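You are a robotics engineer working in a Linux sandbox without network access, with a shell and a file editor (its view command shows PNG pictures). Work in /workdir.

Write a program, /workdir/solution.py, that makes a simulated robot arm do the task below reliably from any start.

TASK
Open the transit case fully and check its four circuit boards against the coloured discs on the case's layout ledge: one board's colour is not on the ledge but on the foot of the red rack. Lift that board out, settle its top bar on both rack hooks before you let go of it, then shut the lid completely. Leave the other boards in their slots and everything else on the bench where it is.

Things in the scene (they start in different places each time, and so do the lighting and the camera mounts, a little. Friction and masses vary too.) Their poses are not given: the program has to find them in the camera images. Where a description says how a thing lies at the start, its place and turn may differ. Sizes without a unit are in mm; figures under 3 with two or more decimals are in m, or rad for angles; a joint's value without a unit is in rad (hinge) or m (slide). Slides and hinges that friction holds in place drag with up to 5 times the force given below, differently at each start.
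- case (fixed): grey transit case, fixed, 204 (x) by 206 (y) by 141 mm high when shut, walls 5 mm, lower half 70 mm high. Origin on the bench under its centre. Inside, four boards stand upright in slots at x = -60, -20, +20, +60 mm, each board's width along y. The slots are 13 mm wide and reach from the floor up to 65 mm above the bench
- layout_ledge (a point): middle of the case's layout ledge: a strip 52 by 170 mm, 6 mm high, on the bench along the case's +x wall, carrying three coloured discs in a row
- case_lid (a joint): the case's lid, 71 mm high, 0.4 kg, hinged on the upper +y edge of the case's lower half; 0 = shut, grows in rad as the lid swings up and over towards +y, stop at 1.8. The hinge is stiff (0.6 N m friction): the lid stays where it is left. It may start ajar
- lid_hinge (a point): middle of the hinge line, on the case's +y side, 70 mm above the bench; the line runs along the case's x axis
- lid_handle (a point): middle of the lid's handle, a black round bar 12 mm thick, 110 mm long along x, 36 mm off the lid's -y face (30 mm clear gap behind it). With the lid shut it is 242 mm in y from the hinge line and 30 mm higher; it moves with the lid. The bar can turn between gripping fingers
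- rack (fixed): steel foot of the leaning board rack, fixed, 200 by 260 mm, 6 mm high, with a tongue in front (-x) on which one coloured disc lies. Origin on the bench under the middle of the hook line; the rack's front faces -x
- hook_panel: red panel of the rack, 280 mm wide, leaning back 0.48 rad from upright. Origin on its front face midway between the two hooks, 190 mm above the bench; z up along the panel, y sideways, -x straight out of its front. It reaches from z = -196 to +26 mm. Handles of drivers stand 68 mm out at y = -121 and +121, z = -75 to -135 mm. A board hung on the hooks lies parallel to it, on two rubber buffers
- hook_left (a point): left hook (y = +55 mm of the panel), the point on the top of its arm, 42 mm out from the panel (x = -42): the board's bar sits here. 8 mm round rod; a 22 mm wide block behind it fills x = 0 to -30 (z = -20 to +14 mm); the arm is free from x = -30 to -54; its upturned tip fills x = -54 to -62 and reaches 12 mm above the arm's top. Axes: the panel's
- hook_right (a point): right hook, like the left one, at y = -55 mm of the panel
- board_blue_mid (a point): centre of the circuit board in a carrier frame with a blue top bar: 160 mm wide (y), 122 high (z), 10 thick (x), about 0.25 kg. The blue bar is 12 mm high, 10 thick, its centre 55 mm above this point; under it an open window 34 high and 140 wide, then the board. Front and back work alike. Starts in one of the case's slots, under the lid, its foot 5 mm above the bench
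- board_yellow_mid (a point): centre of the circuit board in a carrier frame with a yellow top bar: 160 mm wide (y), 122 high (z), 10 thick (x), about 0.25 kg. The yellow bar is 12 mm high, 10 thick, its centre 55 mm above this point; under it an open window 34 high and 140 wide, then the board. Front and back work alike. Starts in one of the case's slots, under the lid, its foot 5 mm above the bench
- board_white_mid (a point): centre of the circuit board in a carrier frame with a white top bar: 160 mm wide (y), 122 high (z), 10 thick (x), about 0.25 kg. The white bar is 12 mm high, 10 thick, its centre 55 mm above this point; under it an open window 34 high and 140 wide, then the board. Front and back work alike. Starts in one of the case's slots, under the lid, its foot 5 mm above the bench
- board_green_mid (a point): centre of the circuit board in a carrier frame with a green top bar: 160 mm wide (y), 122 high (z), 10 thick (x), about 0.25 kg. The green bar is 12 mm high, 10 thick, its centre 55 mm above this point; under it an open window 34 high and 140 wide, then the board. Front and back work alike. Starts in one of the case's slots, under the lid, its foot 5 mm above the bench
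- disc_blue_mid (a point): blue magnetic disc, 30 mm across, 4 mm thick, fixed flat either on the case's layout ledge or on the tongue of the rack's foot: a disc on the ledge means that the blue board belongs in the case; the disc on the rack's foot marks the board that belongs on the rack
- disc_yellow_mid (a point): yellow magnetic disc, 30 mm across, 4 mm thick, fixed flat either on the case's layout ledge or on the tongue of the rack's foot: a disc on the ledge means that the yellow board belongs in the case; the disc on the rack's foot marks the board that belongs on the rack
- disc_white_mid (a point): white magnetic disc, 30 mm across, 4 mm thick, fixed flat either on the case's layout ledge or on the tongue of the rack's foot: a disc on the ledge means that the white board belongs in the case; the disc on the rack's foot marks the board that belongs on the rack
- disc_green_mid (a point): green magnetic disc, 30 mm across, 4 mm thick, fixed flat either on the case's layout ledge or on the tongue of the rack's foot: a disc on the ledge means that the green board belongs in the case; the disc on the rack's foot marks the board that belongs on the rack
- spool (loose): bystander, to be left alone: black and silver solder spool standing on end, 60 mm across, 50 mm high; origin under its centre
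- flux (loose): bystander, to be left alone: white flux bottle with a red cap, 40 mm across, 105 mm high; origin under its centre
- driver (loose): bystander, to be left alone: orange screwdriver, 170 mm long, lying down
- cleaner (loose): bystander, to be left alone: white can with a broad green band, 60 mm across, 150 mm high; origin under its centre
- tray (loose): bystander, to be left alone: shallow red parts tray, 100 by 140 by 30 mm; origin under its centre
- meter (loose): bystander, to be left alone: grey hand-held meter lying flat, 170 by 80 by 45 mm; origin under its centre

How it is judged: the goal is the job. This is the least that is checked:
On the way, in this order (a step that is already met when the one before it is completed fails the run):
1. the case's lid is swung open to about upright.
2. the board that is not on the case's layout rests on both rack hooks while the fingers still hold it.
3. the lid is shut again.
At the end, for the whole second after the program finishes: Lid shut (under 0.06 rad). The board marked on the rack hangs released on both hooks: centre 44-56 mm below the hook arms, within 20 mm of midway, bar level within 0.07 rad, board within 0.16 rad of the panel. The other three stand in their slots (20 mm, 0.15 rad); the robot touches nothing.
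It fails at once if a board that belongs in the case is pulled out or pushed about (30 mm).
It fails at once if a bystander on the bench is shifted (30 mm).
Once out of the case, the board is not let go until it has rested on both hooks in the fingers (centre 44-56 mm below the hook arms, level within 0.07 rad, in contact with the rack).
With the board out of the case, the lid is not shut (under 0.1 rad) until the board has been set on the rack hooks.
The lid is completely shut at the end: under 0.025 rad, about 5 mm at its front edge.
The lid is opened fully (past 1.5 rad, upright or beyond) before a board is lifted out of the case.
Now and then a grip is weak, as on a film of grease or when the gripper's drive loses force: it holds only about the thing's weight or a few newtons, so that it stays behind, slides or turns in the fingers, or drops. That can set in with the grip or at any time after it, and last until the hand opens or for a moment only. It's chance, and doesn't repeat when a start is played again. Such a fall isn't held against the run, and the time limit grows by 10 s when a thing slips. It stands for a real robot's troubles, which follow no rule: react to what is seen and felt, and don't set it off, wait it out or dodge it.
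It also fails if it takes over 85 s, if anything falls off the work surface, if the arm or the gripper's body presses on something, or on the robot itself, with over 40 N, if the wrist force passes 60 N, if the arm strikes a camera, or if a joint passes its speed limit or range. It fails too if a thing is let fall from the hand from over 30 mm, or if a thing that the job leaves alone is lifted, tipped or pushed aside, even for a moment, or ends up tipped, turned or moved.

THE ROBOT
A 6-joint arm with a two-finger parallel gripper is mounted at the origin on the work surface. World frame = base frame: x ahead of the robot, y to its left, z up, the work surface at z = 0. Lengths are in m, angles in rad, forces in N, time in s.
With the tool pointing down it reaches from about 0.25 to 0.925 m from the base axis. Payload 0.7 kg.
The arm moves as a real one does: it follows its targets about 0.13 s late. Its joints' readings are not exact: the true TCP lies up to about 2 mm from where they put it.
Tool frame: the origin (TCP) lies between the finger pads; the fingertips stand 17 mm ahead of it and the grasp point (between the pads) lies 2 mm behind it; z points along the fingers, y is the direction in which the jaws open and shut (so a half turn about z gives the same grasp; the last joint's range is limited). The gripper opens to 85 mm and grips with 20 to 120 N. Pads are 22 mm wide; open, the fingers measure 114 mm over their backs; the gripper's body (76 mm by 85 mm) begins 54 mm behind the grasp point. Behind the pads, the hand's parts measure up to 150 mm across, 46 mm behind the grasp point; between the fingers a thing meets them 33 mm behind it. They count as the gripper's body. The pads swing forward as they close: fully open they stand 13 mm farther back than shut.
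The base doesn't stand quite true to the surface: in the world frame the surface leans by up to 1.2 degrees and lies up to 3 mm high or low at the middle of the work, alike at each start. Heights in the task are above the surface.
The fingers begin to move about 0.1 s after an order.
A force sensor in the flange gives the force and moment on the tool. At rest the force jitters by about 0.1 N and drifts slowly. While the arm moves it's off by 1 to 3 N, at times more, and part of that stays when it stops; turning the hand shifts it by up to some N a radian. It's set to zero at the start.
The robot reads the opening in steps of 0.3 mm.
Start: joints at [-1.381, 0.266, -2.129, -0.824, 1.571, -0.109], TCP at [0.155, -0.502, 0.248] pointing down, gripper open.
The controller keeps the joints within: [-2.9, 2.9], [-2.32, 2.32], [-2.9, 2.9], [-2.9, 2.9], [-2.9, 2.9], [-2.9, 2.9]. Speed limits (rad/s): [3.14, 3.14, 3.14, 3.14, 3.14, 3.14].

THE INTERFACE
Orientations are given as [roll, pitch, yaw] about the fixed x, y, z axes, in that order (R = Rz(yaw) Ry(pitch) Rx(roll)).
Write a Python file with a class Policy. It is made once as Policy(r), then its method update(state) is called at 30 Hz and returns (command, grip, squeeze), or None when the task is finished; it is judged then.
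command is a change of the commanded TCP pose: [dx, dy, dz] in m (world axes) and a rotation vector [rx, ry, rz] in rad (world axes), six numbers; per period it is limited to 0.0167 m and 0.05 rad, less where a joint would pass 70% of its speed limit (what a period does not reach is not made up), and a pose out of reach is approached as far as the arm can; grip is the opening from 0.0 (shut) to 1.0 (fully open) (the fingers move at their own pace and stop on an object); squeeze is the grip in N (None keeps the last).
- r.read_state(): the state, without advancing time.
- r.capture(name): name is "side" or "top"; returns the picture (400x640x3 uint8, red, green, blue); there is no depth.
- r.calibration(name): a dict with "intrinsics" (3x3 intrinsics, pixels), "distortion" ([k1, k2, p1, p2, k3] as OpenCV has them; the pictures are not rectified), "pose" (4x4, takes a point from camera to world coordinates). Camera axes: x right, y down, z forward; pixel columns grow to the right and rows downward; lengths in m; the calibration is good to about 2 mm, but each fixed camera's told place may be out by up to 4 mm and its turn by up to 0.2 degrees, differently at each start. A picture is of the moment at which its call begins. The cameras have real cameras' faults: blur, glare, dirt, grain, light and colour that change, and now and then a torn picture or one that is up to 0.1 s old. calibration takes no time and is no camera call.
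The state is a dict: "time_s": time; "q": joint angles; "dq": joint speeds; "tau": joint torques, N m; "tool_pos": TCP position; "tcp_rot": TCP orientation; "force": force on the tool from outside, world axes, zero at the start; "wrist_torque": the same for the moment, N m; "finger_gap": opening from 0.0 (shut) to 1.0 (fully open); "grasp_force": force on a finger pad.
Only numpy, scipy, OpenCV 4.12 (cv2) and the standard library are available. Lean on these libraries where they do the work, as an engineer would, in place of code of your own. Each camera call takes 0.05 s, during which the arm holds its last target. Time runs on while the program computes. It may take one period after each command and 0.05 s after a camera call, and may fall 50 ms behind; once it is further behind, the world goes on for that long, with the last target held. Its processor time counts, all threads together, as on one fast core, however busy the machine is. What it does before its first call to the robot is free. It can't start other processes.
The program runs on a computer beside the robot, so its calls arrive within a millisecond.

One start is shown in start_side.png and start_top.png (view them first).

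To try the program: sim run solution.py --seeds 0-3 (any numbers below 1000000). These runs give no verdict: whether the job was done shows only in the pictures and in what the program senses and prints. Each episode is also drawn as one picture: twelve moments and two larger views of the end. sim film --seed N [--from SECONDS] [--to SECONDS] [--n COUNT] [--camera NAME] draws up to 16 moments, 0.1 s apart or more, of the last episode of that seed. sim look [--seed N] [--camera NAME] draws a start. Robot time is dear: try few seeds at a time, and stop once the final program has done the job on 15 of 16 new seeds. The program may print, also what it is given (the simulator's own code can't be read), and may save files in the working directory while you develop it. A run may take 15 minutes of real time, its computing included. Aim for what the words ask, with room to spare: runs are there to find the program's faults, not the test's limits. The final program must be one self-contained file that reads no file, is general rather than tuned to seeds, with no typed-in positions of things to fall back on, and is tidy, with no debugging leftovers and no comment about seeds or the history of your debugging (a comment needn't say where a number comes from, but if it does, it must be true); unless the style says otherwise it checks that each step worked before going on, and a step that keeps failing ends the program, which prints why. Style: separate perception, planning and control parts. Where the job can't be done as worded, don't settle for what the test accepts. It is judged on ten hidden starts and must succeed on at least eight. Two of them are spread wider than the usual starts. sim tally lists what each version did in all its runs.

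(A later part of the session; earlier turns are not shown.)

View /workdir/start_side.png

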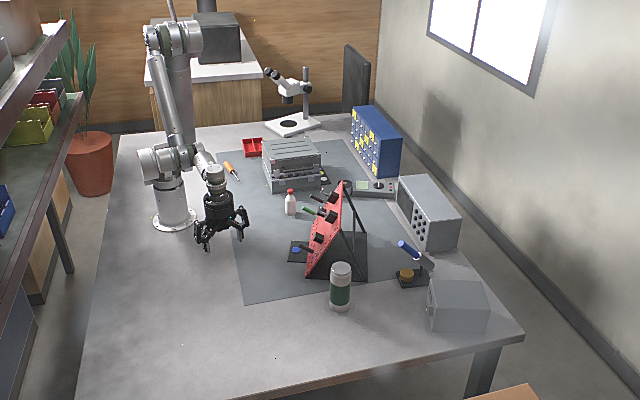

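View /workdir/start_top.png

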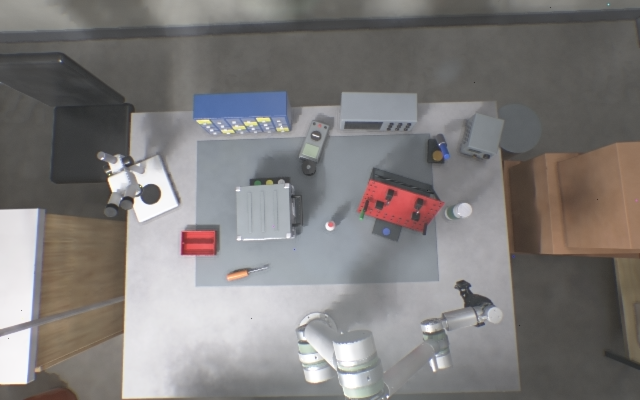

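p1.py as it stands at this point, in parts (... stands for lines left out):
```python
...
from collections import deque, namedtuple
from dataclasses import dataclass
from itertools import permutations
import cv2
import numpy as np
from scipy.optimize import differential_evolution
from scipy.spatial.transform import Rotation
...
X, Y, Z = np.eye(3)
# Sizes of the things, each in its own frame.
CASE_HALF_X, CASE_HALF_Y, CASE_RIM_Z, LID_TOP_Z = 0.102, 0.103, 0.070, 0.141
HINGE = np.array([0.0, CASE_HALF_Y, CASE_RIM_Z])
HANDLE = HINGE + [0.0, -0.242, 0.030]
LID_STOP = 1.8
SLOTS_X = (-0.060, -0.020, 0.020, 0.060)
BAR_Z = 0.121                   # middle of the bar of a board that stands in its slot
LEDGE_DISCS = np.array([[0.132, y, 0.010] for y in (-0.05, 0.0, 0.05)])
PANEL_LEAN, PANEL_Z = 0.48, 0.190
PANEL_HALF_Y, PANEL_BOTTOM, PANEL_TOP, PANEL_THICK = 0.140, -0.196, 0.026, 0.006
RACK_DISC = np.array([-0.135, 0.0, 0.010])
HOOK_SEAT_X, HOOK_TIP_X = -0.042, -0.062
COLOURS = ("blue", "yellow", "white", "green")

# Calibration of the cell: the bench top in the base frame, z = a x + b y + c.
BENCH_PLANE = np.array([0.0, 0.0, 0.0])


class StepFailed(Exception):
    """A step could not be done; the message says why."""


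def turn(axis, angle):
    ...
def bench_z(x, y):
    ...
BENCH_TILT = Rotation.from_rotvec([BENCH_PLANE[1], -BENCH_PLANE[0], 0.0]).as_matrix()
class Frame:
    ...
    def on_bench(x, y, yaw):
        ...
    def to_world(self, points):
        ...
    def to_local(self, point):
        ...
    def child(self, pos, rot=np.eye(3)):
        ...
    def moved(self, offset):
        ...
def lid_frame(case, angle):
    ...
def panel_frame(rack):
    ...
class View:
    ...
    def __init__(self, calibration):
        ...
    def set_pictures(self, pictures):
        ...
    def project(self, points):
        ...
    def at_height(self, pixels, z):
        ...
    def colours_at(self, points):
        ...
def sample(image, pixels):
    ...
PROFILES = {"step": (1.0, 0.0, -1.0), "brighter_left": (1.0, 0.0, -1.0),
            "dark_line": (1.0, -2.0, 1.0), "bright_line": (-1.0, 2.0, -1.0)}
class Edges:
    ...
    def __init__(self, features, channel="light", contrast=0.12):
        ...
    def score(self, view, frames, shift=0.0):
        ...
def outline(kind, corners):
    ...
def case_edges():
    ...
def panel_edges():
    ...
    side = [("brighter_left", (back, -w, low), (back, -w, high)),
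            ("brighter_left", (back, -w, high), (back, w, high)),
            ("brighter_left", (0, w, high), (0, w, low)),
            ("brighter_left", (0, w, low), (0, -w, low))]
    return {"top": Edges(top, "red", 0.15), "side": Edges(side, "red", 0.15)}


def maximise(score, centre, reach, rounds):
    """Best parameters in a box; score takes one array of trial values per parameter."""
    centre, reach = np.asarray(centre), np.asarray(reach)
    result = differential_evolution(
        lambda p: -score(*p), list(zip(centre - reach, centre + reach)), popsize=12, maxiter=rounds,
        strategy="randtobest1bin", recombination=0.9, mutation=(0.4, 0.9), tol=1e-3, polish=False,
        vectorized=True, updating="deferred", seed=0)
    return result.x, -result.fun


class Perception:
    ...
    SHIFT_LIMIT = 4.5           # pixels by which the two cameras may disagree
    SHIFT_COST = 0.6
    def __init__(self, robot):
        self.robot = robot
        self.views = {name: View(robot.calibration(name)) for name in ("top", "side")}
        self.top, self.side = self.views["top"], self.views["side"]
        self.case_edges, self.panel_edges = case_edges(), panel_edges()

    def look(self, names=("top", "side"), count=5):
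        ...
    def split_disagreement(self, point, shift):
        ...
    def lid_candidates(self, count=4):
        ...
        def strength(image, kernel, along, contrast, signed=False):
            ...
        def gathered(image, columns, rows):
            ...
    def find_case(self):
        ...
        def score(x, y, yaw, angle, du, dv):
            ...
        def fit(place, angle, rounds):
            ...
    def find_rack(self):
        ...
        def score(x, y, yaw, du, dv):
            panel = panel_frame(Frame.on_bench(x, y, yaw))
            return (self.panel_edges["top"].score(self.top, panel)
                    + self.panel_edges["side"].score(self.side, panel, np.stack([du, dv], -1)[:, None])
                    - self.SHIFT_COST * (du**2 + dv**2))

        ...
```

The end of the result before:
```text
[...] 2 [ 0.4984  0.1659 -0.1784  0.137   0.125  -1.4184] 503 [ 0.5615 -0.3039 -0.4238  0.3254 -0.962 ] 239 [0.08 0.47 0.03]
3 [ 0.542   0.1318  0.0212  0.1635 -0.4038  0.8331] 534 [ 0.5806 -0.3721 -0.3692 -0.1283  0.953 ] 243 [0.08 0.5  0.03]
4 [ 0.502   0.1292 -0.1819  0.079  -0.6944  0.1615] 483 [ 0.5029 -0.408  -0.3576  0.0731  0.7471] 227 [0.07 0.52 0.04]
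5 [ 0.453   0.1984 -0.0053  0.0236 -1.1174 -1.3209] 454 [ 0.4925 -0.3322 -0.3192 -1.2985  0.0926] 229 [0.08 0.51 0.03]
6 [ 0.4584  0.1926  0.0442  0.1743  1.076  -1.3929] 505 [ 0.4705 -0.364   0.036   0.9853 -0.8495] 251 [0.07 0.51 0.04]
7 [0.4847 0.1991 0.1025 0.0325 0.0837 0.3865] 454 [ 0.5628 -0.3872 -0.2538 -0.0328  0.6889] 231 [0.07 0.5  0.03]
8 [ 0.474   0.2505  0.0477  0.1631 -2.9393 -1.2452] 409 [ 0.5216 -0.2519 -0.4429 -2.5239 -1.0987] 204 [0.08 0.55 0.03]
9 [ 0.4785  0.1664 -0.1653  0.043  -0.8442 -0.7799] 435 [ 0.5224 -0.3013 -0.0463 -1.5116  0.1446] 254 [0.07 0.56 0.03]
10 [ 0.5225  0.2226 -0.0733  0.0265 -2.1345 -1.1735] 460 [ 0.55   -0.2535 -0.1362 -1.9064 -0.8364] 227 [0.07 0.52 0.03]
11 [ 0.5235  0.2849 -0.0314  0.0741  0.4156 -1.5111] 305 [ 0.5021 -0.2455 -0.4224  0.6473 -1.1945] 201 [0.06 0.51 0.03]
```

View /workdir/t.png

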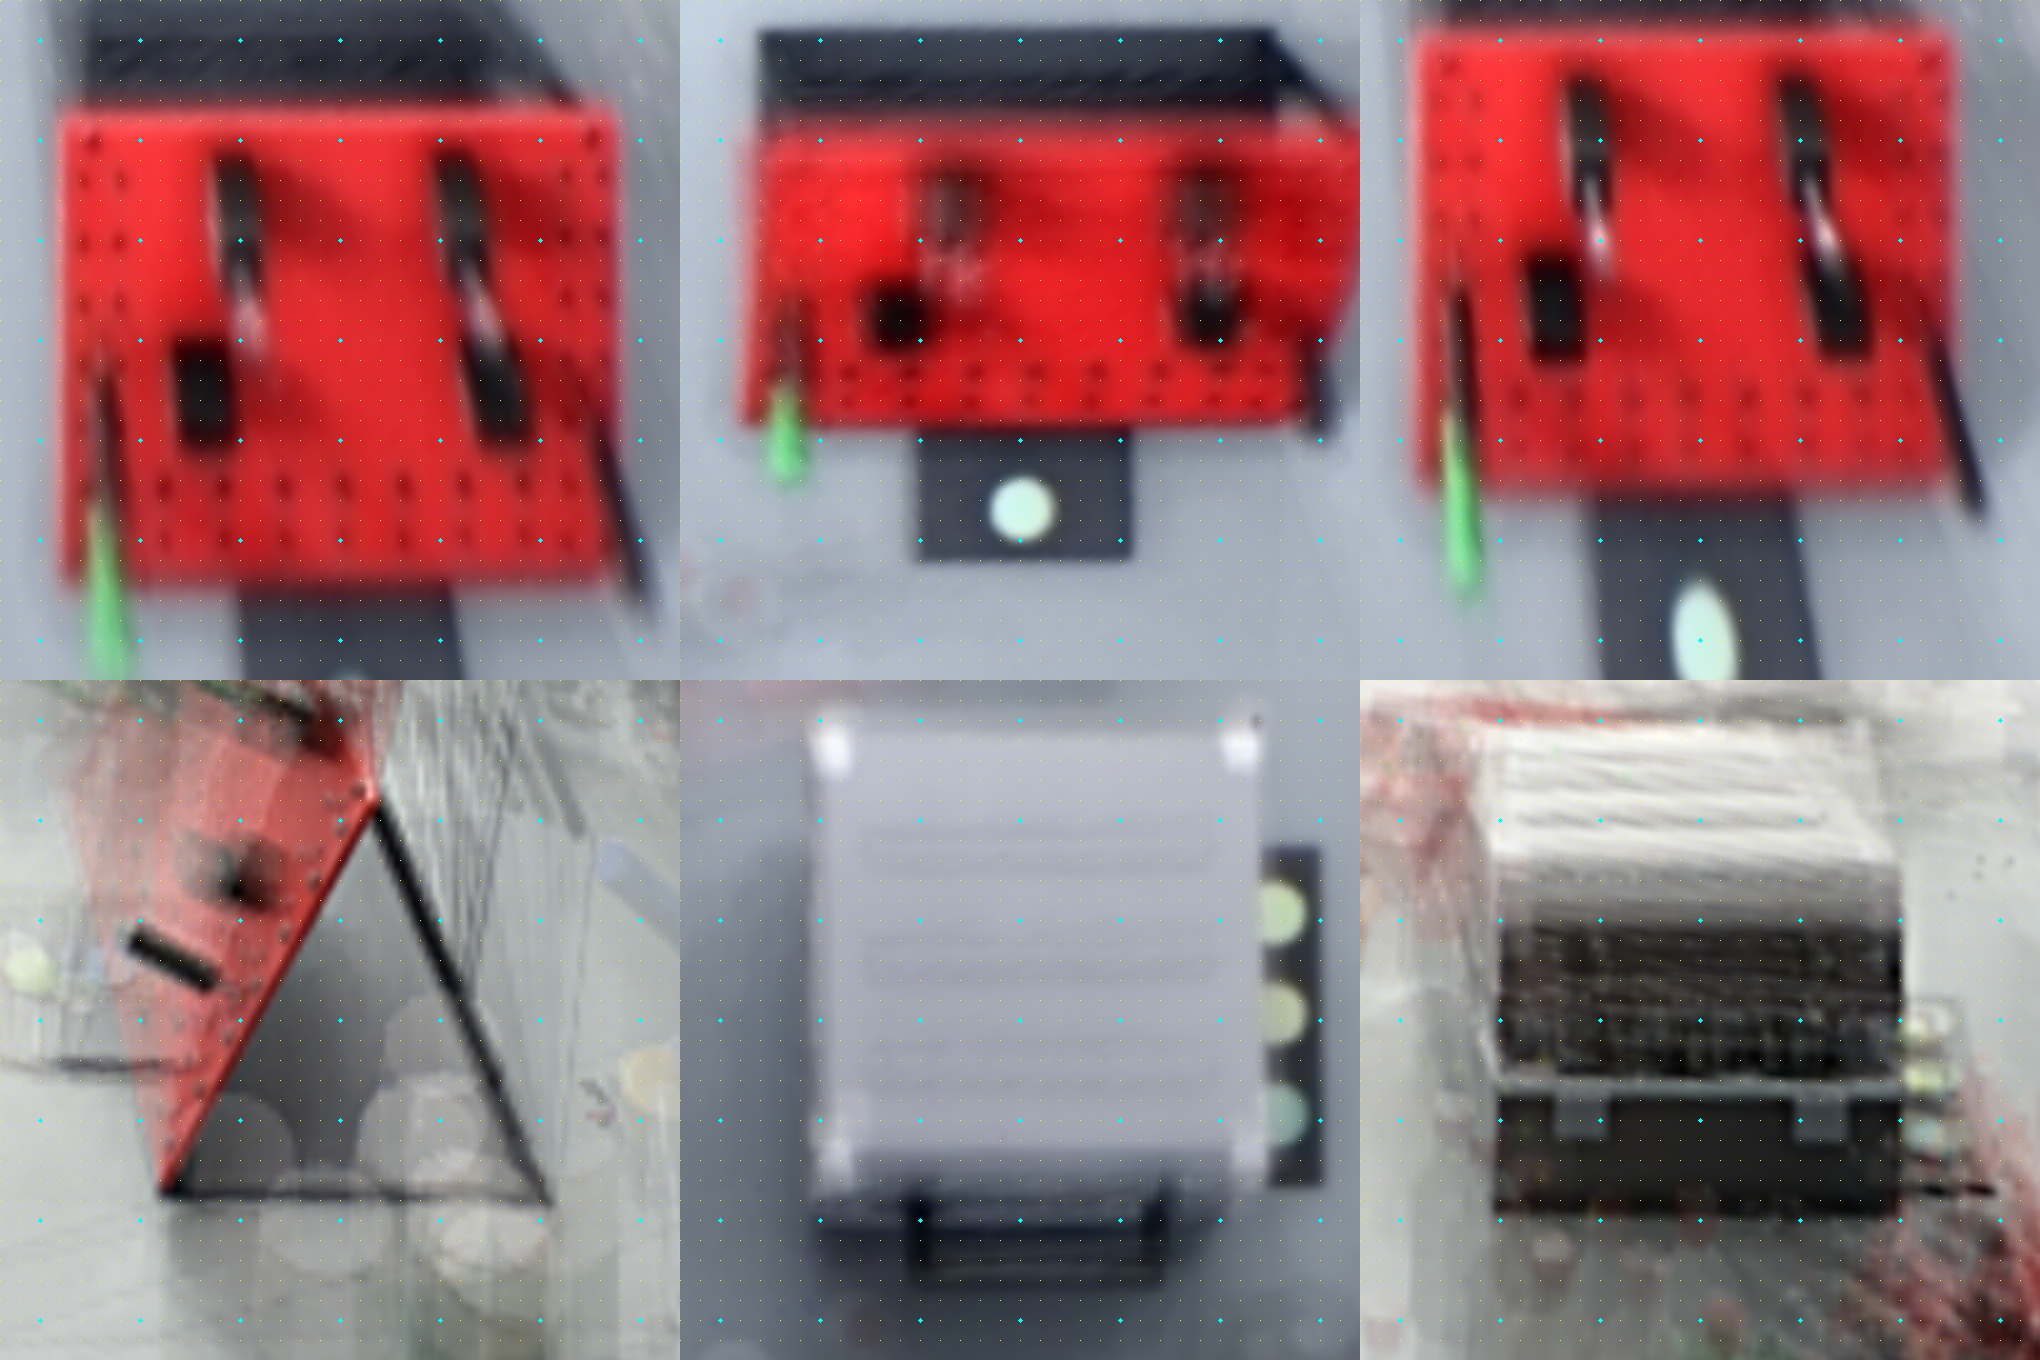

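```bash
cd /workdir; cat > touch.py <<'E'
import numpy as np, pickle
from scipy.spatial.transform import Rotation as Rot
class Policy:
    def __init__(s,r):
        s.r=r;s.g=s.run();s.st=r.read_state();s.p=s.st['tool_pos'].copy();s.log=[];s.grip=0
    def go(s,p,v=.35):
        a=s.p.copy();n=int(np.linalg.norm(p-a)/v*45)+8
        for i in range(1,n+1):
            t=i/n;q=a+(p-a)*(3*t*t-2*t**3);d=q-s.p;s.p=q;yield np.r_[d,0,0,0]
    def run(s):
        for xy in [(.3,-.5),(.3,-.1),(.3,.1),(.25,.45),(.5,.03),(.73,.3),(.72,-.12),(.75,-.4),(.52,-.47)]:
            yield from s.go(np.r_[s.p[:2],.3]);yield from s.go(np.r_[xy,.3]);yield from s.go(np.r_[xy,.04])
            for i in range(12):yield np.zeros(6)
            f0=s.st['force'].copy();e=s.st['tool_pos']-s.p
            while s.st['force'][2]-f0[2]<3 and s.p[2]>-.005:
                s.p[2]-=.0004;yield np.r_[0,0,-.0004,0,0,0]
            z=s.st['tool_pos'].copy()
            for i in range(12):yield np.zeros(6)
            print(xy,'err',e.round(4),'f0',f0.round(1),'z',z.round(4),'then',s.st['tool_pos'][2].round(4),s.p[2].round(4),(s.st['force']-f0).round(1))
    def update(s,st):
        s.st=st;s.log.append((st,s.p.copy()))
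        c=next(s.g,None)
        if c is None: pickle.dump(s.log,open('touch.pk','wb'));return None
        return c,0.,40
E
sim run touch.py --seeds 0
```

```text
seed 0: stopped at 46.73 s: the arm or the gripper's body pressed on something with over 40 N (arm forearm on hook_panel_c7) (46.73 s)
  peaks (forces smoothed over 0.04 s; joint_speed as a share of its limit): {'wrist_N': 38.05, 'joint_speed': 0.7}
  printed:
    (0.3, -0.5) err [-0.     -0.001   0.0012] f0 [0.1 0.3 0. ] z [ 0.3001 -0.5002  0.0186] then 0.0185 0.0164 [-9.8 18.2 24.3]
    (0.3, -0.1) err [ 0.0069 -0.0027  0.01  ] f0 [-0.   0.1  0.7] z [ 0.3062 -0.1024  0.0219] then 0.0218 0.0112 [-15.3   9.   30.9]
    (0.3, 0.1) err [ 0.0086 -0.002   0.0073] f0 [-0.4  0.6 -0.2] z [0.3077 0.098  0.0238] then 0.0237 0.0152 [-17.7  -3.   34.1]
    (0.25, 0.45) err [ 0.0083 -0.0016  0.0011] f0 [0.  0.1 0.1] z [0.2572 0.4475 0.0287] then 0.0286 0.0268 [ -9.9 -16.5  25.5]
    (0.5, 0.03) err [ 0.0084 -0.0018  0.001 ] f0 [-0.2  0.1  0.3] z [0.5077 0.0279 0.0201] then 0.02 0.018 [-22.7   1.2  29.6]
    (0.73, 0.3) err [ 0.0083 -0.0017  0.0013] f0 [-0.1  0.5  0.2] z [0.7377 0.2983 0.0193] then 0.0193 0.0172 [-8.7 -2.9 10.8]
seed 0 drawn, picture: /workdir/pics/film_13_0.png
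1 run
```

View /workdir/pics/film_13_0.png

```bash
cd /workdir; ls; python3 -c "
import numpy as np
P=np.array([[.3,-.5,.0186],[.3062,-.1024,.0219],[.3077,.098,.0238],[.2572,.4475,.0287],[.5077,.0279,.0201],[.7377,.2983,.0193]])
A=np.c_[P[:,:2],np.ones(6)];c=np.linalg.lstsq(A,P[:,2]-.017,rcond=None)[0];print(c,A@c-P[:,2]+.017)"
```

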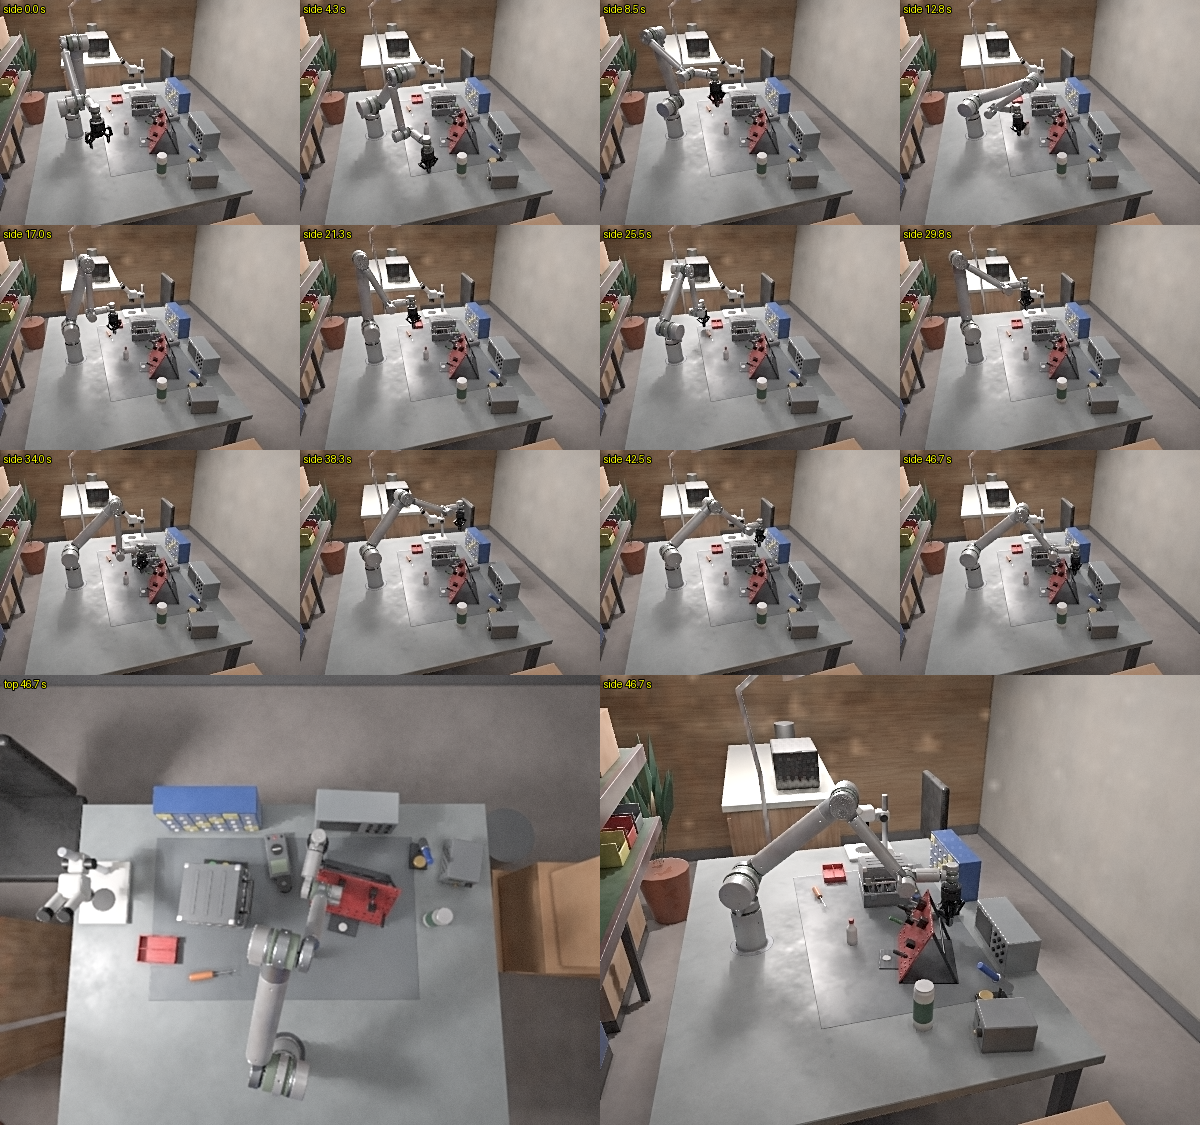

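```text
a.py
b.py
cap.py
d
p1.py
per0.py
pics
rough.pk
s.png
s0.png
start_side.png
start_top.png
t.png
t0.png
touch.py
v.py
[-0.01605453  0.00994109  0.01108644] [-3.00462049e-04  2.52575377e-04  3.20687074e-04 -2.94149841e-04
  1.12910959e-04 -9.15615196e-05]
```

```bash
cd /workdir; python3 - <<'E'
s=open('p1.py').read()
s=s.replace("BENCH_PLANE = np.array([0.0, 0.0, 0.0])","BENCH_PLANE = np.array([-0.0160, 0.0099, 0.0103])")
s=s.replace("[0.132, y, 0.010]","[0.132, y, 0.010]")
s=s.replace('''def maximise(''','''def foot_edges():
    """Edges of the rack's dark foot and tongue that the top camera sees."""
    tongue = [(-0.100, 0.054, 0.006), (-0.160, 0.054, 0.006), (-0.160, -0.054, 0.006), (-0.100, -0.054, 0.006)]
    return Edges([("step", (0.105, -0.12, 0.006), (0.105, 0.13, 0.006)), *outline("step", tongue)[1:]])


def maximise(''')
s=s.replace("self.case_edges, self.panel_edges = case_edges(), panel_edges()","self.case_edges, self.panel_edges, self.foot_edges = case_edges(), panel_edges(), foot_edges()")
s=s.replace('''            panel = panel_frame(Frame.on_bench(x, y, yaw))
            return (self.panel_edges["top"].score(self.top, panel)
''','''            rack = Frame.on_bench(x, y, yaw)
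            panel = panel_frame(rack)
            return (self.panel_edges["top"].score(self.top, panel) + self.foot_edges.score(self.top, rack)
''')
s+='''
    def marked_colour(self, case, rack):
        """Colour of the disc on the rack's foot, told apart from the three on the ledge."""
        ring = 0.005 * np.array([[0, 0, 0], X, -X, Y, -Y])
        spots = [rack.to_world(RACK_DISC + ring)] + [case.to_world(disc + ring) for disc in LEDGE_DISCS]
        return name_colours([self.top.colours_at(spot).mean(axis=0) for spot in spots])[0]

    def find_bars(self, case):
        """For each colour, the x in the case of that board's bar."""
        across, along = np.arange(-0.009, 0.0091, 0.0005), np.linspace(-0.06, 0.06, 25)
        places, colours = [], []
        for slot in SLOTS_X:
            strip = np.stack(np.broadcast_arrays(slot + across[:, None], along, BAR_Z + 0.006), -1)
            profile = self.top.colours_at(case.to_world(strip.reshape(-1, 3))).reshape(strip.shape).mean(axis=1)
            i = np.argmax(profile.max(axis=1))
            places.append(slot + across[i])
            colours.append(profile[i])
        self.dbg = np.round(places, 4), np.round(colours)
        return dict(zip(name_colours(colours), places))


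def name_colours(samples):
    """Names for four RGB samples that are known to be one of each colour."""
    hues = {"blue": (-0.6, -0.2, 0.8), "yellow": (0.5, 0.3, -0.8), "white": (0, 0, 0), "green": (-0.6, 0.8, -0.2)}
    chroma = [(rgb - rgb.mean()) / (rgb.mean() + 20.0) for rgb in samples]
    return max(permutations(COLOURS), key=lambda names: sum(c @ hues[n] for c, n in zip(chroma, names)))
'''
open('p1.py','w').write(s)
E
cat > p2.py <<'E'


# ================================================================ planning

TOOL_DOWN = np.diag([1.0, -1.0, -1.0])                  # jaws along y
TOOL_DOWN_ACROSS = turn(Z, -np.pi / 2) @ TOOL_DOWN      # jaws along x
TRAVEL_Z = 0.37
LID_OPEN = 1.75
BAR_DEPTH = 0.004               # how far behind the TCP the middle of a board's bar is held


class Planner:
    """Tool poses for the job, from the frames of the case and the rack."""

    def __init__(self, case, rack):
        self.case, self.rack, self.panel = case, rack, panel_frame(rack)

    def lookout(self):
        """A pose between the two from which the arm hides neither from the cameras."""
        between = (self.case.pos + self.rack.pos)[:2]
        return Frame(np.r_[0.36 * between / np.linalg.norm(between), TRAVEL_Z], turn(Z, -0.8) @ TOOL_DOWN)

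    def on_handle(self, angle):
        """The hand leans out over the bench at the shut lid and stands upright at the open one."""
        lean = 0.49 * (1.0 - angle / LID_OPEN)
        return Frame(lid_frame(self.case, angle).to_world(HANDLE), self.case.rot @ turn(X, lean) @ TOOL_DOWN)

    def lid_axes(self, angle):
        """Unit vectors at the handle: along the hinge, away from it, and the way of opening."""
        lid = lid_frame(self.case, angle)
        outward = lid.rot @ (HANDLE - HINGE) / np.linalg.norm(HANDLE - HINGE)
        return lid.rot @ X, outward, np.cross(outward, lid.rot @ X)

    def lid_angle_at(self, point):
        """The lid's angle when its handle is at the point."""
        _, y, z = self.case.to_local(point) - HINGE
        return np.arctan2(z, -y) - np.arctan2((HANDLE - HINGE)[2], -(HANDLE - HINGE)[1])

    def on_bar(self, x):
        return self.case.child(np.array([x, 0.0, BAR_Z - BAR_DEPTH]), TOOL_DOWN_ACROSS)

    def at_hooks(self, x, z):
        """Tool pose that puts the middle of the held bar at (x, 0, z) of the panel."""
        return self.panel.child(np.array([x, 0.0, z - BAR_DEPTH]), TOOL_DOWN_ACROSS)


def backed_off(pose, distance):
    return pose.child(-distance * Z)


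def at_travel_height(pose):
    return Frame(np.r_[pose.pos[:2], max(TRAVEL_Z, pose.pos[2])], pose.rot)


def rotation_between(start, end):
    return Rotation.from_matrix(end @ start.T).as_rotvec()


def ease(t):
    t = np.clip(t, 0.0, 1.0)
    return t * t * (3.0 - 2.0 * t)


def trajectory(poses, speed, period):
    """One pose per period through the given ones; legs overlap a little to round the corners."""
    legs, clock, previous = [], 0.0, 0.0
    for start, end in zip(poses, poses[1:]):
        shift, spin = end.pos - start.pos, rotation_between(start.rot, end.rot)
        length = np.linalg.norm(shift)
        duration = max(1.5 * length / speed, 1.5 * np.linalg.norm(spin) / 1.2, np.sqrt(6 * length / 1.5), period)
        clock -= 0.3 * min(duration, previous)
        legs.append((clock, duration, shift, spin))
        clock, previous = clock + duration, duration
    for t in np.arange(1, np.ceil(clock / period) + 1) * period:
        pos, rot = poses[0].pos, poses[0].rot
        for begin, duration, shift, spin in legs:
            share = ease((t - begin) / duration)
            pos, rot = pos + share * shift, turn(spin, share) @ rot
        yield Frame(pos, rot)


# ================================================================= control

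PERIOD = 1 / 30
FULL_OPENING = 0.085


class GripLost(Exception):
    """The thing has slipped out of the fingers."""


class Arm:
    """Motions of the arm and the gripper, as generators that yield one command per period."""

    GIVE = 2.2e-4               # m/s by which the hand gives way per N

    def __init__(self, state):
        self.sense(state)
        self.target = self.pose
        self.opening, self.squeeze = FULL_OPENING, 20.0
        self.zero = np.zeros(3)
        self.held_gap = None

    def sense(self, state):
        self.state = state
        self.pose = Frame(np.array(state["tool_pos"]), Rotation.from_euler("xyz", state["tcp_rot"]).as_matrix())
        self.gap = state["finger_gap"] * FULL_OPENING

    @property
    def force(self):
        return self.state["force"] - self.zero

    def step(self, goal):
        shift, spin = goal.pos - self.target.pos, rotation_between(self.target.rot, goal.rot)
        shift *= min(1.0, 0.016 / (np.linalg.norm(shift) + 1e-12))
        spin *= min(1.0, 0.048 / (np.linalg.norm(spin) + 1e-12))
        self.target = Frame(self.target.pos + shift, turn(spin, 1.0) @ self.target.rot)
        yield np.r_[shift, spin], self.opening / FULL_OPENING, self.squeeze
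        if self.held_gap is not None and abs(self.gap - self.held_gap) > 0.004:
            self.held_gap = None
            raise GripLost

    def wait(self, seconds):
        for _ in range(round(seconds / PERIOD)):
            yield from self.step(self.target)

    def settle(self):
        """Come to rest in free space, then take the true pose as the target and zero the force."""
        yield from self.wait(0.2)
        for _ in range(20):
            if np.abs(self.state["dq"]).max() < 0.008:
                break
            yield from self.step(self.target)
        self.target, self.zero = self.pose, np.array(self.state["force"])

    def move(self, *poses, speed=0.4):
        for pose in trajectory([self.target, *poses], speed, PERIOD):
            yield from self.step(pose)

    def arrive(self, *poses, speed=0.4):
        """Move, and make up what the controller dropped on the way."""
        yield from self.move(*poses, speed=speed)
        yield from self.settle()
        yield from self.move(poses[-1], speed=speed)

    def give_way(self, axes, gain=1.0):
        """This period's yielding to the force along the given unit vectors."""
        axes = np.array(axes).reshape(-1, 3)
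        along = axes @ self.force
        return gain * self.GIVE * PERIOD * (along - np.clip(along, -1.0, 1.0)) @ axes

    def feel(self, direction, distance, speed, limit, soft=()):
        """Move straight until the force against the motion passes the limit; True on contact."""
        steps = max(1, round(distance / speed / PERIOD))
        for i in range(steps + 4):
            if -self.force @ direction > limit:
                ahead = (self.target.pos - self.pose.pos) @ direction
                yield from self.step(self.target.moved(-max(ahead, 0.0) * direction))
                return True
            advance = direction * distance / steps * (i < steps)
            yield from self.step(self.target.moved(advance + self.give_way(soft)))
        return False

    def grasp(self, thickness, squeeze, soft):
        """Close lightly, let the hand centre itself, then grip; True if the thing is held."""
        self.opening, self.squeeze = 0.0, 20.0
        gaps = deque(maxlen=5)
        for i in range(75):
            gaps.append(self.gap)
            if i > 10 and np.ptp(gaps) < 0.0004 and np.abs(np.array(soft) @ self.force).max() < 4.0:
                break
            yield from self.step(self.target.moved(self.give_way(soft, 1.5)))
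        self.squeeze = squeeze
        for _ in range(8):
            yield from self.step(self.target.moved(self.give_way(soft)))
        if abs(self.gap - thickness) < 0.004:
            self.held_gap = self.gap
        return self.held_gap is not None

    def release(self, opening):
        self.held_gap, self.opening, self.squeeze = None, opening, 20.0
        for _ in range(30):
            yield from self.step(self.target)
            if self.gap > opening - 0.002:
                break


class Job:
    """The steps of the task, each checked before the next."""

    HANDLE_OPENING, BAR_OPENING = 0.030, 0.026

    def __init__(self, robot):
        self.eyes = Perception(robot)
        self.arm = Arm(robot.read_state())
        self.plan = None

    def say(self, text):
        print(f"{self.arm.state['time_s']:5.1f} s  {text}")

    def run(self):
        arm = self.arm
        self.eyes.look()
        case, angle = self.eyes.find_case()
        print(self.eyes.dbg)
        self.plan = plan = Planner(case, self.eyes.find_rack())
        print(self.eyes.dbg)
        yield from self.take_handle(angle, [plan.lookout()])
        yield from self.swing(LID_OPEN)
        open_grip = arm.pose
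        yield from self.leave_handle()
        self.eyes.look()
        colour = self.eyes.marked_colour(case, plan.rack)
        bars = self.eyes.find_bars(case)
        self.say(f"{colour} {bars} {self.eyes.dbg}")
        yield from self.take_board(bars[colour])
        yield from self.hang_board()
        self.eyes.look()
        yield from self.take_handle(plan.lid_angle_at(open_grip.pos), [])
        yield from self.swing(0.035)
        yield from self.press_shut()
        yield from self.leave_handle()
        self.eyes.look()

    def take_handle(self, angle, via):
        arm = self.arm
        grip = self.plan.on_handle(angle)
        ahead, jaws = grip.rot[:, 2], grip.rot[:, 1]
        arm.opening = self.HANDLE_OPENING
        above = backed_off(grip, 0.08)
        yield from arm.arrive(*via, above, backed_off(grip, 0.030))
        hit = yield from arm.feel(ahead, 0.030, 0.02, 6.0, soft=[jaws])
        self.say(f"handle hit {hit} {grip.to_local(arm.pose.pos).round(4)}")
        held = yield from arm.grasp(0.012, 45.0, [jaws])
        self.say(f"handle held {held} {arm.gap:.4f} {grip.to_local(arm.pose.pos).round(4)}")
        if not held:
            raise StepFailed("handle")

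    def swing(self, goal):
        arm, plan = self.arm, self.plan
        start = plan.lid_angle_at(arm.target.pos)
        stretch = (arm.target.pos - plan.on_handle(start).pos) @ np.transpose(plan.lid_axes(start)[:2])
        steps = round((0.6 + 2.0 * abs(goal - start)) / PERIOD)
        for i in range(1, steps + 5):
            angle = start + (goal - start) * ease(i / steps)
            axes = np.array(plan.lid_axes(angle)[:2])
            stretch += axes @ arm.give_way(axes)
            yield from arm.step(plan.on_handle(angle).moved(stretch @ axes))
        self.say(f"swung {stretch.round(4)} {plan.lid_angle_at(arm.pose.pos):.3f}")

    def press_shut(self):
        arm = self.arm
        along, outward, opening = self.plan.lid_axes(0.0)
        hit = yield from arm.feel(-opening, 0.02, 0.008, 20.0, soft=[along, outward])
        self.say(f"shut {hit} {self.plan.lid_angle_at(arm.pose.pos):.3f}")

    def leave_handle(self):
        arm = self.arm
        yield from arm.release(self.HANDLE_OPENING - 0.004)
        yield from arm.move(backed_off(arm.target, 0.03), speed=0.08)
        clear = backed_off(arm.target, 0.05)
        yield from arm.move(clear, self.plan.lookout())
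        yield from arm.settle()

    def take_board(self, x):
        arm = self.arm
        grip = self.plan.on_bar(x)
        down, jaws = grip.rot[:, 2], grip.rot[:, 1]
        arm.opening = self.BAR_OPENING
        yield from arm.arrive(backed_off(grip, 0.17), backed_off(grip, 0.032))
        hit = yield from arm.feel(down, 0.032, 0.02, 5.0, soft=[jaws])
        self.say(f"bar hit {hit} {grip.to_local(arm.pose.pos).round(4)}")
        held = yield from arm.grasp(0.010, 70.0, [jaws])
        self.say(f"bar held {held} {arm.gap:.4f} {grip.to_local(arm.pose.pos).round(4)}")
        if not held or hit:
            raise StepFailed("bar")
        hit = yield from arm.feel(-down, 0.07, 0.06, 20.0, soft=[jaws, grip.rot[:, 0]])
        self.say(f"lifted {hit}")

    def hang_board(self):
        arm, plan = self.arm, self.plan
        inward, _, up = plan.panel.rot.T
        front = plan.at_hooks(-0.12, 0.025)
        yield from arm.arrive(at_travel_height(arm.target), at_travel_height(front), front,
                              plan.at_hooks(HOOK_TIP_X - 0.014, 0.025), speed=0.35)
        self.eyes.look(count=3)
        hit = yield from arm.feel(inward, 0.05, 0.016, 4.0)
        self.say(f"in {hit} {plan.panel.to_local(arm.pose.pos).round(4)}")
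        yield from arm.move(arm.target.moved(-0.003 * inward))
        hit = yield from arm.feel(-up, 0.03, 0.012, 6.0, soft=[inward])
        self.say(f"down {hit} {plan.panel.to_local(arm.pose.pos).round(4)}")
        arm.squeeze = 20.0
        yield from arm.feel(-up, 0.005, 0.003, 10.0, soft=[inward])
        yield from arm.wait(0.4)
        self.say(f"seated {arm.force @ plan.panel.rot} {plan.panel.to_local(arm.pose.pos).round(4)}")
        yield from arm.release(0.024)
        yield from arm.move(backed_off(arm.target, 0.04), speed=0.08)
        yield from arm.move(at_travel_height(backed_off(arm.target, 0.03)), plan.lookout())
        yield from arm.settle()


class Policy:
    def __init__(self, r):
        self.job = Job(r)
        self.commands = self.job.run()

    def update(self, state):
        self.job.arm.sense(state)
        try:
            return next(self.commands, None)
        except StepFailed as failure:
            self.job.say(f"stopped: {failure}")
            return None
E
cat > wrap.py <<'E'

import pickle as _pk, os as _os, hashlib as _h
class _R:
    def __init__(s,r): s.r=r;s.caps=[];s.t=0
    def __getattr__(s,n): return getattr(s.r,n)
    def capture(s,n):
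        im=s.r.capture(n);s.caps.append((s.t,n,im));return im
_P=Policy
class Policy(_P):
    def __init__(s,r):
        s.R=_R(r);s.log=[];s.cal={n:r.calibration(n) for n in('top','side')};s.nc=0
        _os.makedirs('L',exist_ok=True)
        s.id=len([f for f in _os.listdir('L') if f.endswith('.pk')]);print('LOG',s.id)
        s.f=open('L/%d.pk'%s.id,'wb');_pk.dump(('cal',s.cal),s.f)
        super().__init__(s.R)
    def update(s,st):
        s.R.t=st['time_s']
        try: out=super().update(st)
        except Exception:
            import traceback;print(traceback.format_exc());out=None
        a=s.job.arm
        for c in s.R.caps:_pk.dump(('cap',c),s.f)
        s.R.caps.clear()
        _pk.dump(('st',dict(st,tgt=a.target.pos,zero=a.zero,op=a.opening,sq=a.squeeze)),s.f);s.f.flush()
        return out
E
cat > lg.py <<'E'
import pickle,numpy as np,cv2,sys
np.set_printoptions(precision=4,suppress=True,linewidth=180)
def load(k):
    f=open(f'L/{k}.pk','rb');S=[];C={}
    while 1:
        try:t,v=pickle.load(f)
        except Exception:break
        if t=='cal':cal=v
        elif t=='st':S.append(v)
        else:C.setdefault(v[0],{}).setdefault(v[1],[]).append(v[2])
    return cal,{k:np.array([s[k] for s in S]) for k in S[0]},C
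def plot(k,t0=0,t1=1e9):
    _,S,_=load(k);t=S['time_s'];m=(t>=t0)&(t<=t1);t=t[m]
    rows=[('F',S['force']),('M',S['wrist_torque']),('gap',np.c_[S['finger_gap']*85,S['op']*1e3].clip(0,35)),('gf',np.c_[S['grasp_force'],S['sq']]),('pos',S['tool_pos'])]
    W,H=1800,220;im=np.full((H*len(rows),W,3),255,np.uint8);fx=lambda v:(v-t[0])/(t[-1]-t[0])*(W-60)+50
    for i,(n,v) in enumerate(rows):
        v=v[m];lo,hi=v.min(),v.max()+1e-9;fy=lambda u:i*H+H-12-(u-lo)/(hi-lo)*(H-24)
        for g in np.linspace(lo,hi,5):cv2.line(im,(50,int(fy(g))),(W,int(fy(g))),(225,)*3);cv2.putText(im,'%.3g'%g,(0,int(fy(g))+4),0,.4,(0,0,0))
        for g in range(int(t[0])+1,int(t[-1])+1,1 if t[-1]-t[0]<25 else 2):cv2.line(im,(int(fx(g)),i*H),(int(fx(g)),i*H+H),(225,)*3);cv2.putText(im,str(g),(int(fx(g)),i*H+H-1),0,.35,(0,0,0))
        for j in range(v.shape[1]):cv2.polylines(im,[np.c_[fx(t),fy(v[:,j])].astype(np.int32)],False,[(0,0,255),(0,150,0),(255,0,0)][j])
        cv2.putText(im,n,(60,i*H+25),0,.7,(0,0,0))
    cv2.imwrite('g.png',im)
if __name__=='__main__':plot(sys.argv[1],*map(float,sys.argv[2:]))
E
cat p1.py p2.py wrap.py > dev.py; sim run dev.py --seeds 0; python3 lg.py 0
```

View /workdir/g.png

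```text
seed 0: ran (51.1 s, 0.83 s of it while the program computed)
  peaks (forces smoothed over 0.04 s; joint_speed as a share of its limit): {'wrist_N': 27.77, 'joint_speed': 0.51}
  printed:
    LOG 0
    (array([ 0.57076405,  0.2404693 , -0.09312863,  0.19520593, -1.5489461 ,
            0.50601481]), np.float64(446.05950844711276))
    (array([ 0.59110058, -0.25490786, -0.27163444, -1.65229306,  0.36817162]), np.float64(310.48686418189044))
      6.7 s  handle hit False [-0.0003  0.0002  0.0005]
      9.1 s  handle held True 0.0103 [-0.0002  0.0024  0.001 ]
     12.9 s  swung [0.0007 0.006 ] 1.749
     16.1 s  white {'green': np.float64(-0.05949999999999999), 'white': np.float64(-0.01849999999999999), 'blue': np.float64(0.02100000000000001), 'yellow': np.float64(0.061500000000000006)} (array([-0.0595, -0.0185,  0.021 ,  0.0615]), array([[106., 135., 117.],
           [186., 187., 189.],
           [ 91., 104., 143.],
           [197., 188., 131.]], dtype=float32))
     20.7 s  bar hit False [-0.0005  0.0005  0.0007]
     21.3 s  bar held True 0.0088 [-0.0005  0.0003  0.0008]
     22.6 s  lifted False
     29.6 s  in True [-0.0329  0.0004  0.0212]
     30.6 s  down True [-0.0359  0.0017  0.0136]
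     32.8 s  seated [-3.94526577  0.59635913  1.31918547] [-0.0368  0.0005  0.0091]
     40.8 s  handle hit False [-0.0004  0.0002  0.0014]
     41.4 s  handle held True 0.0103 [-0.0002 -0.0004  0.0012]
     45.6 s  swung [0.     0.0027] 0.029
     46.8 s  shut True 0.001
seed 0 drawn, picture: /workdir/pics/film_14_0.png
1 run
```

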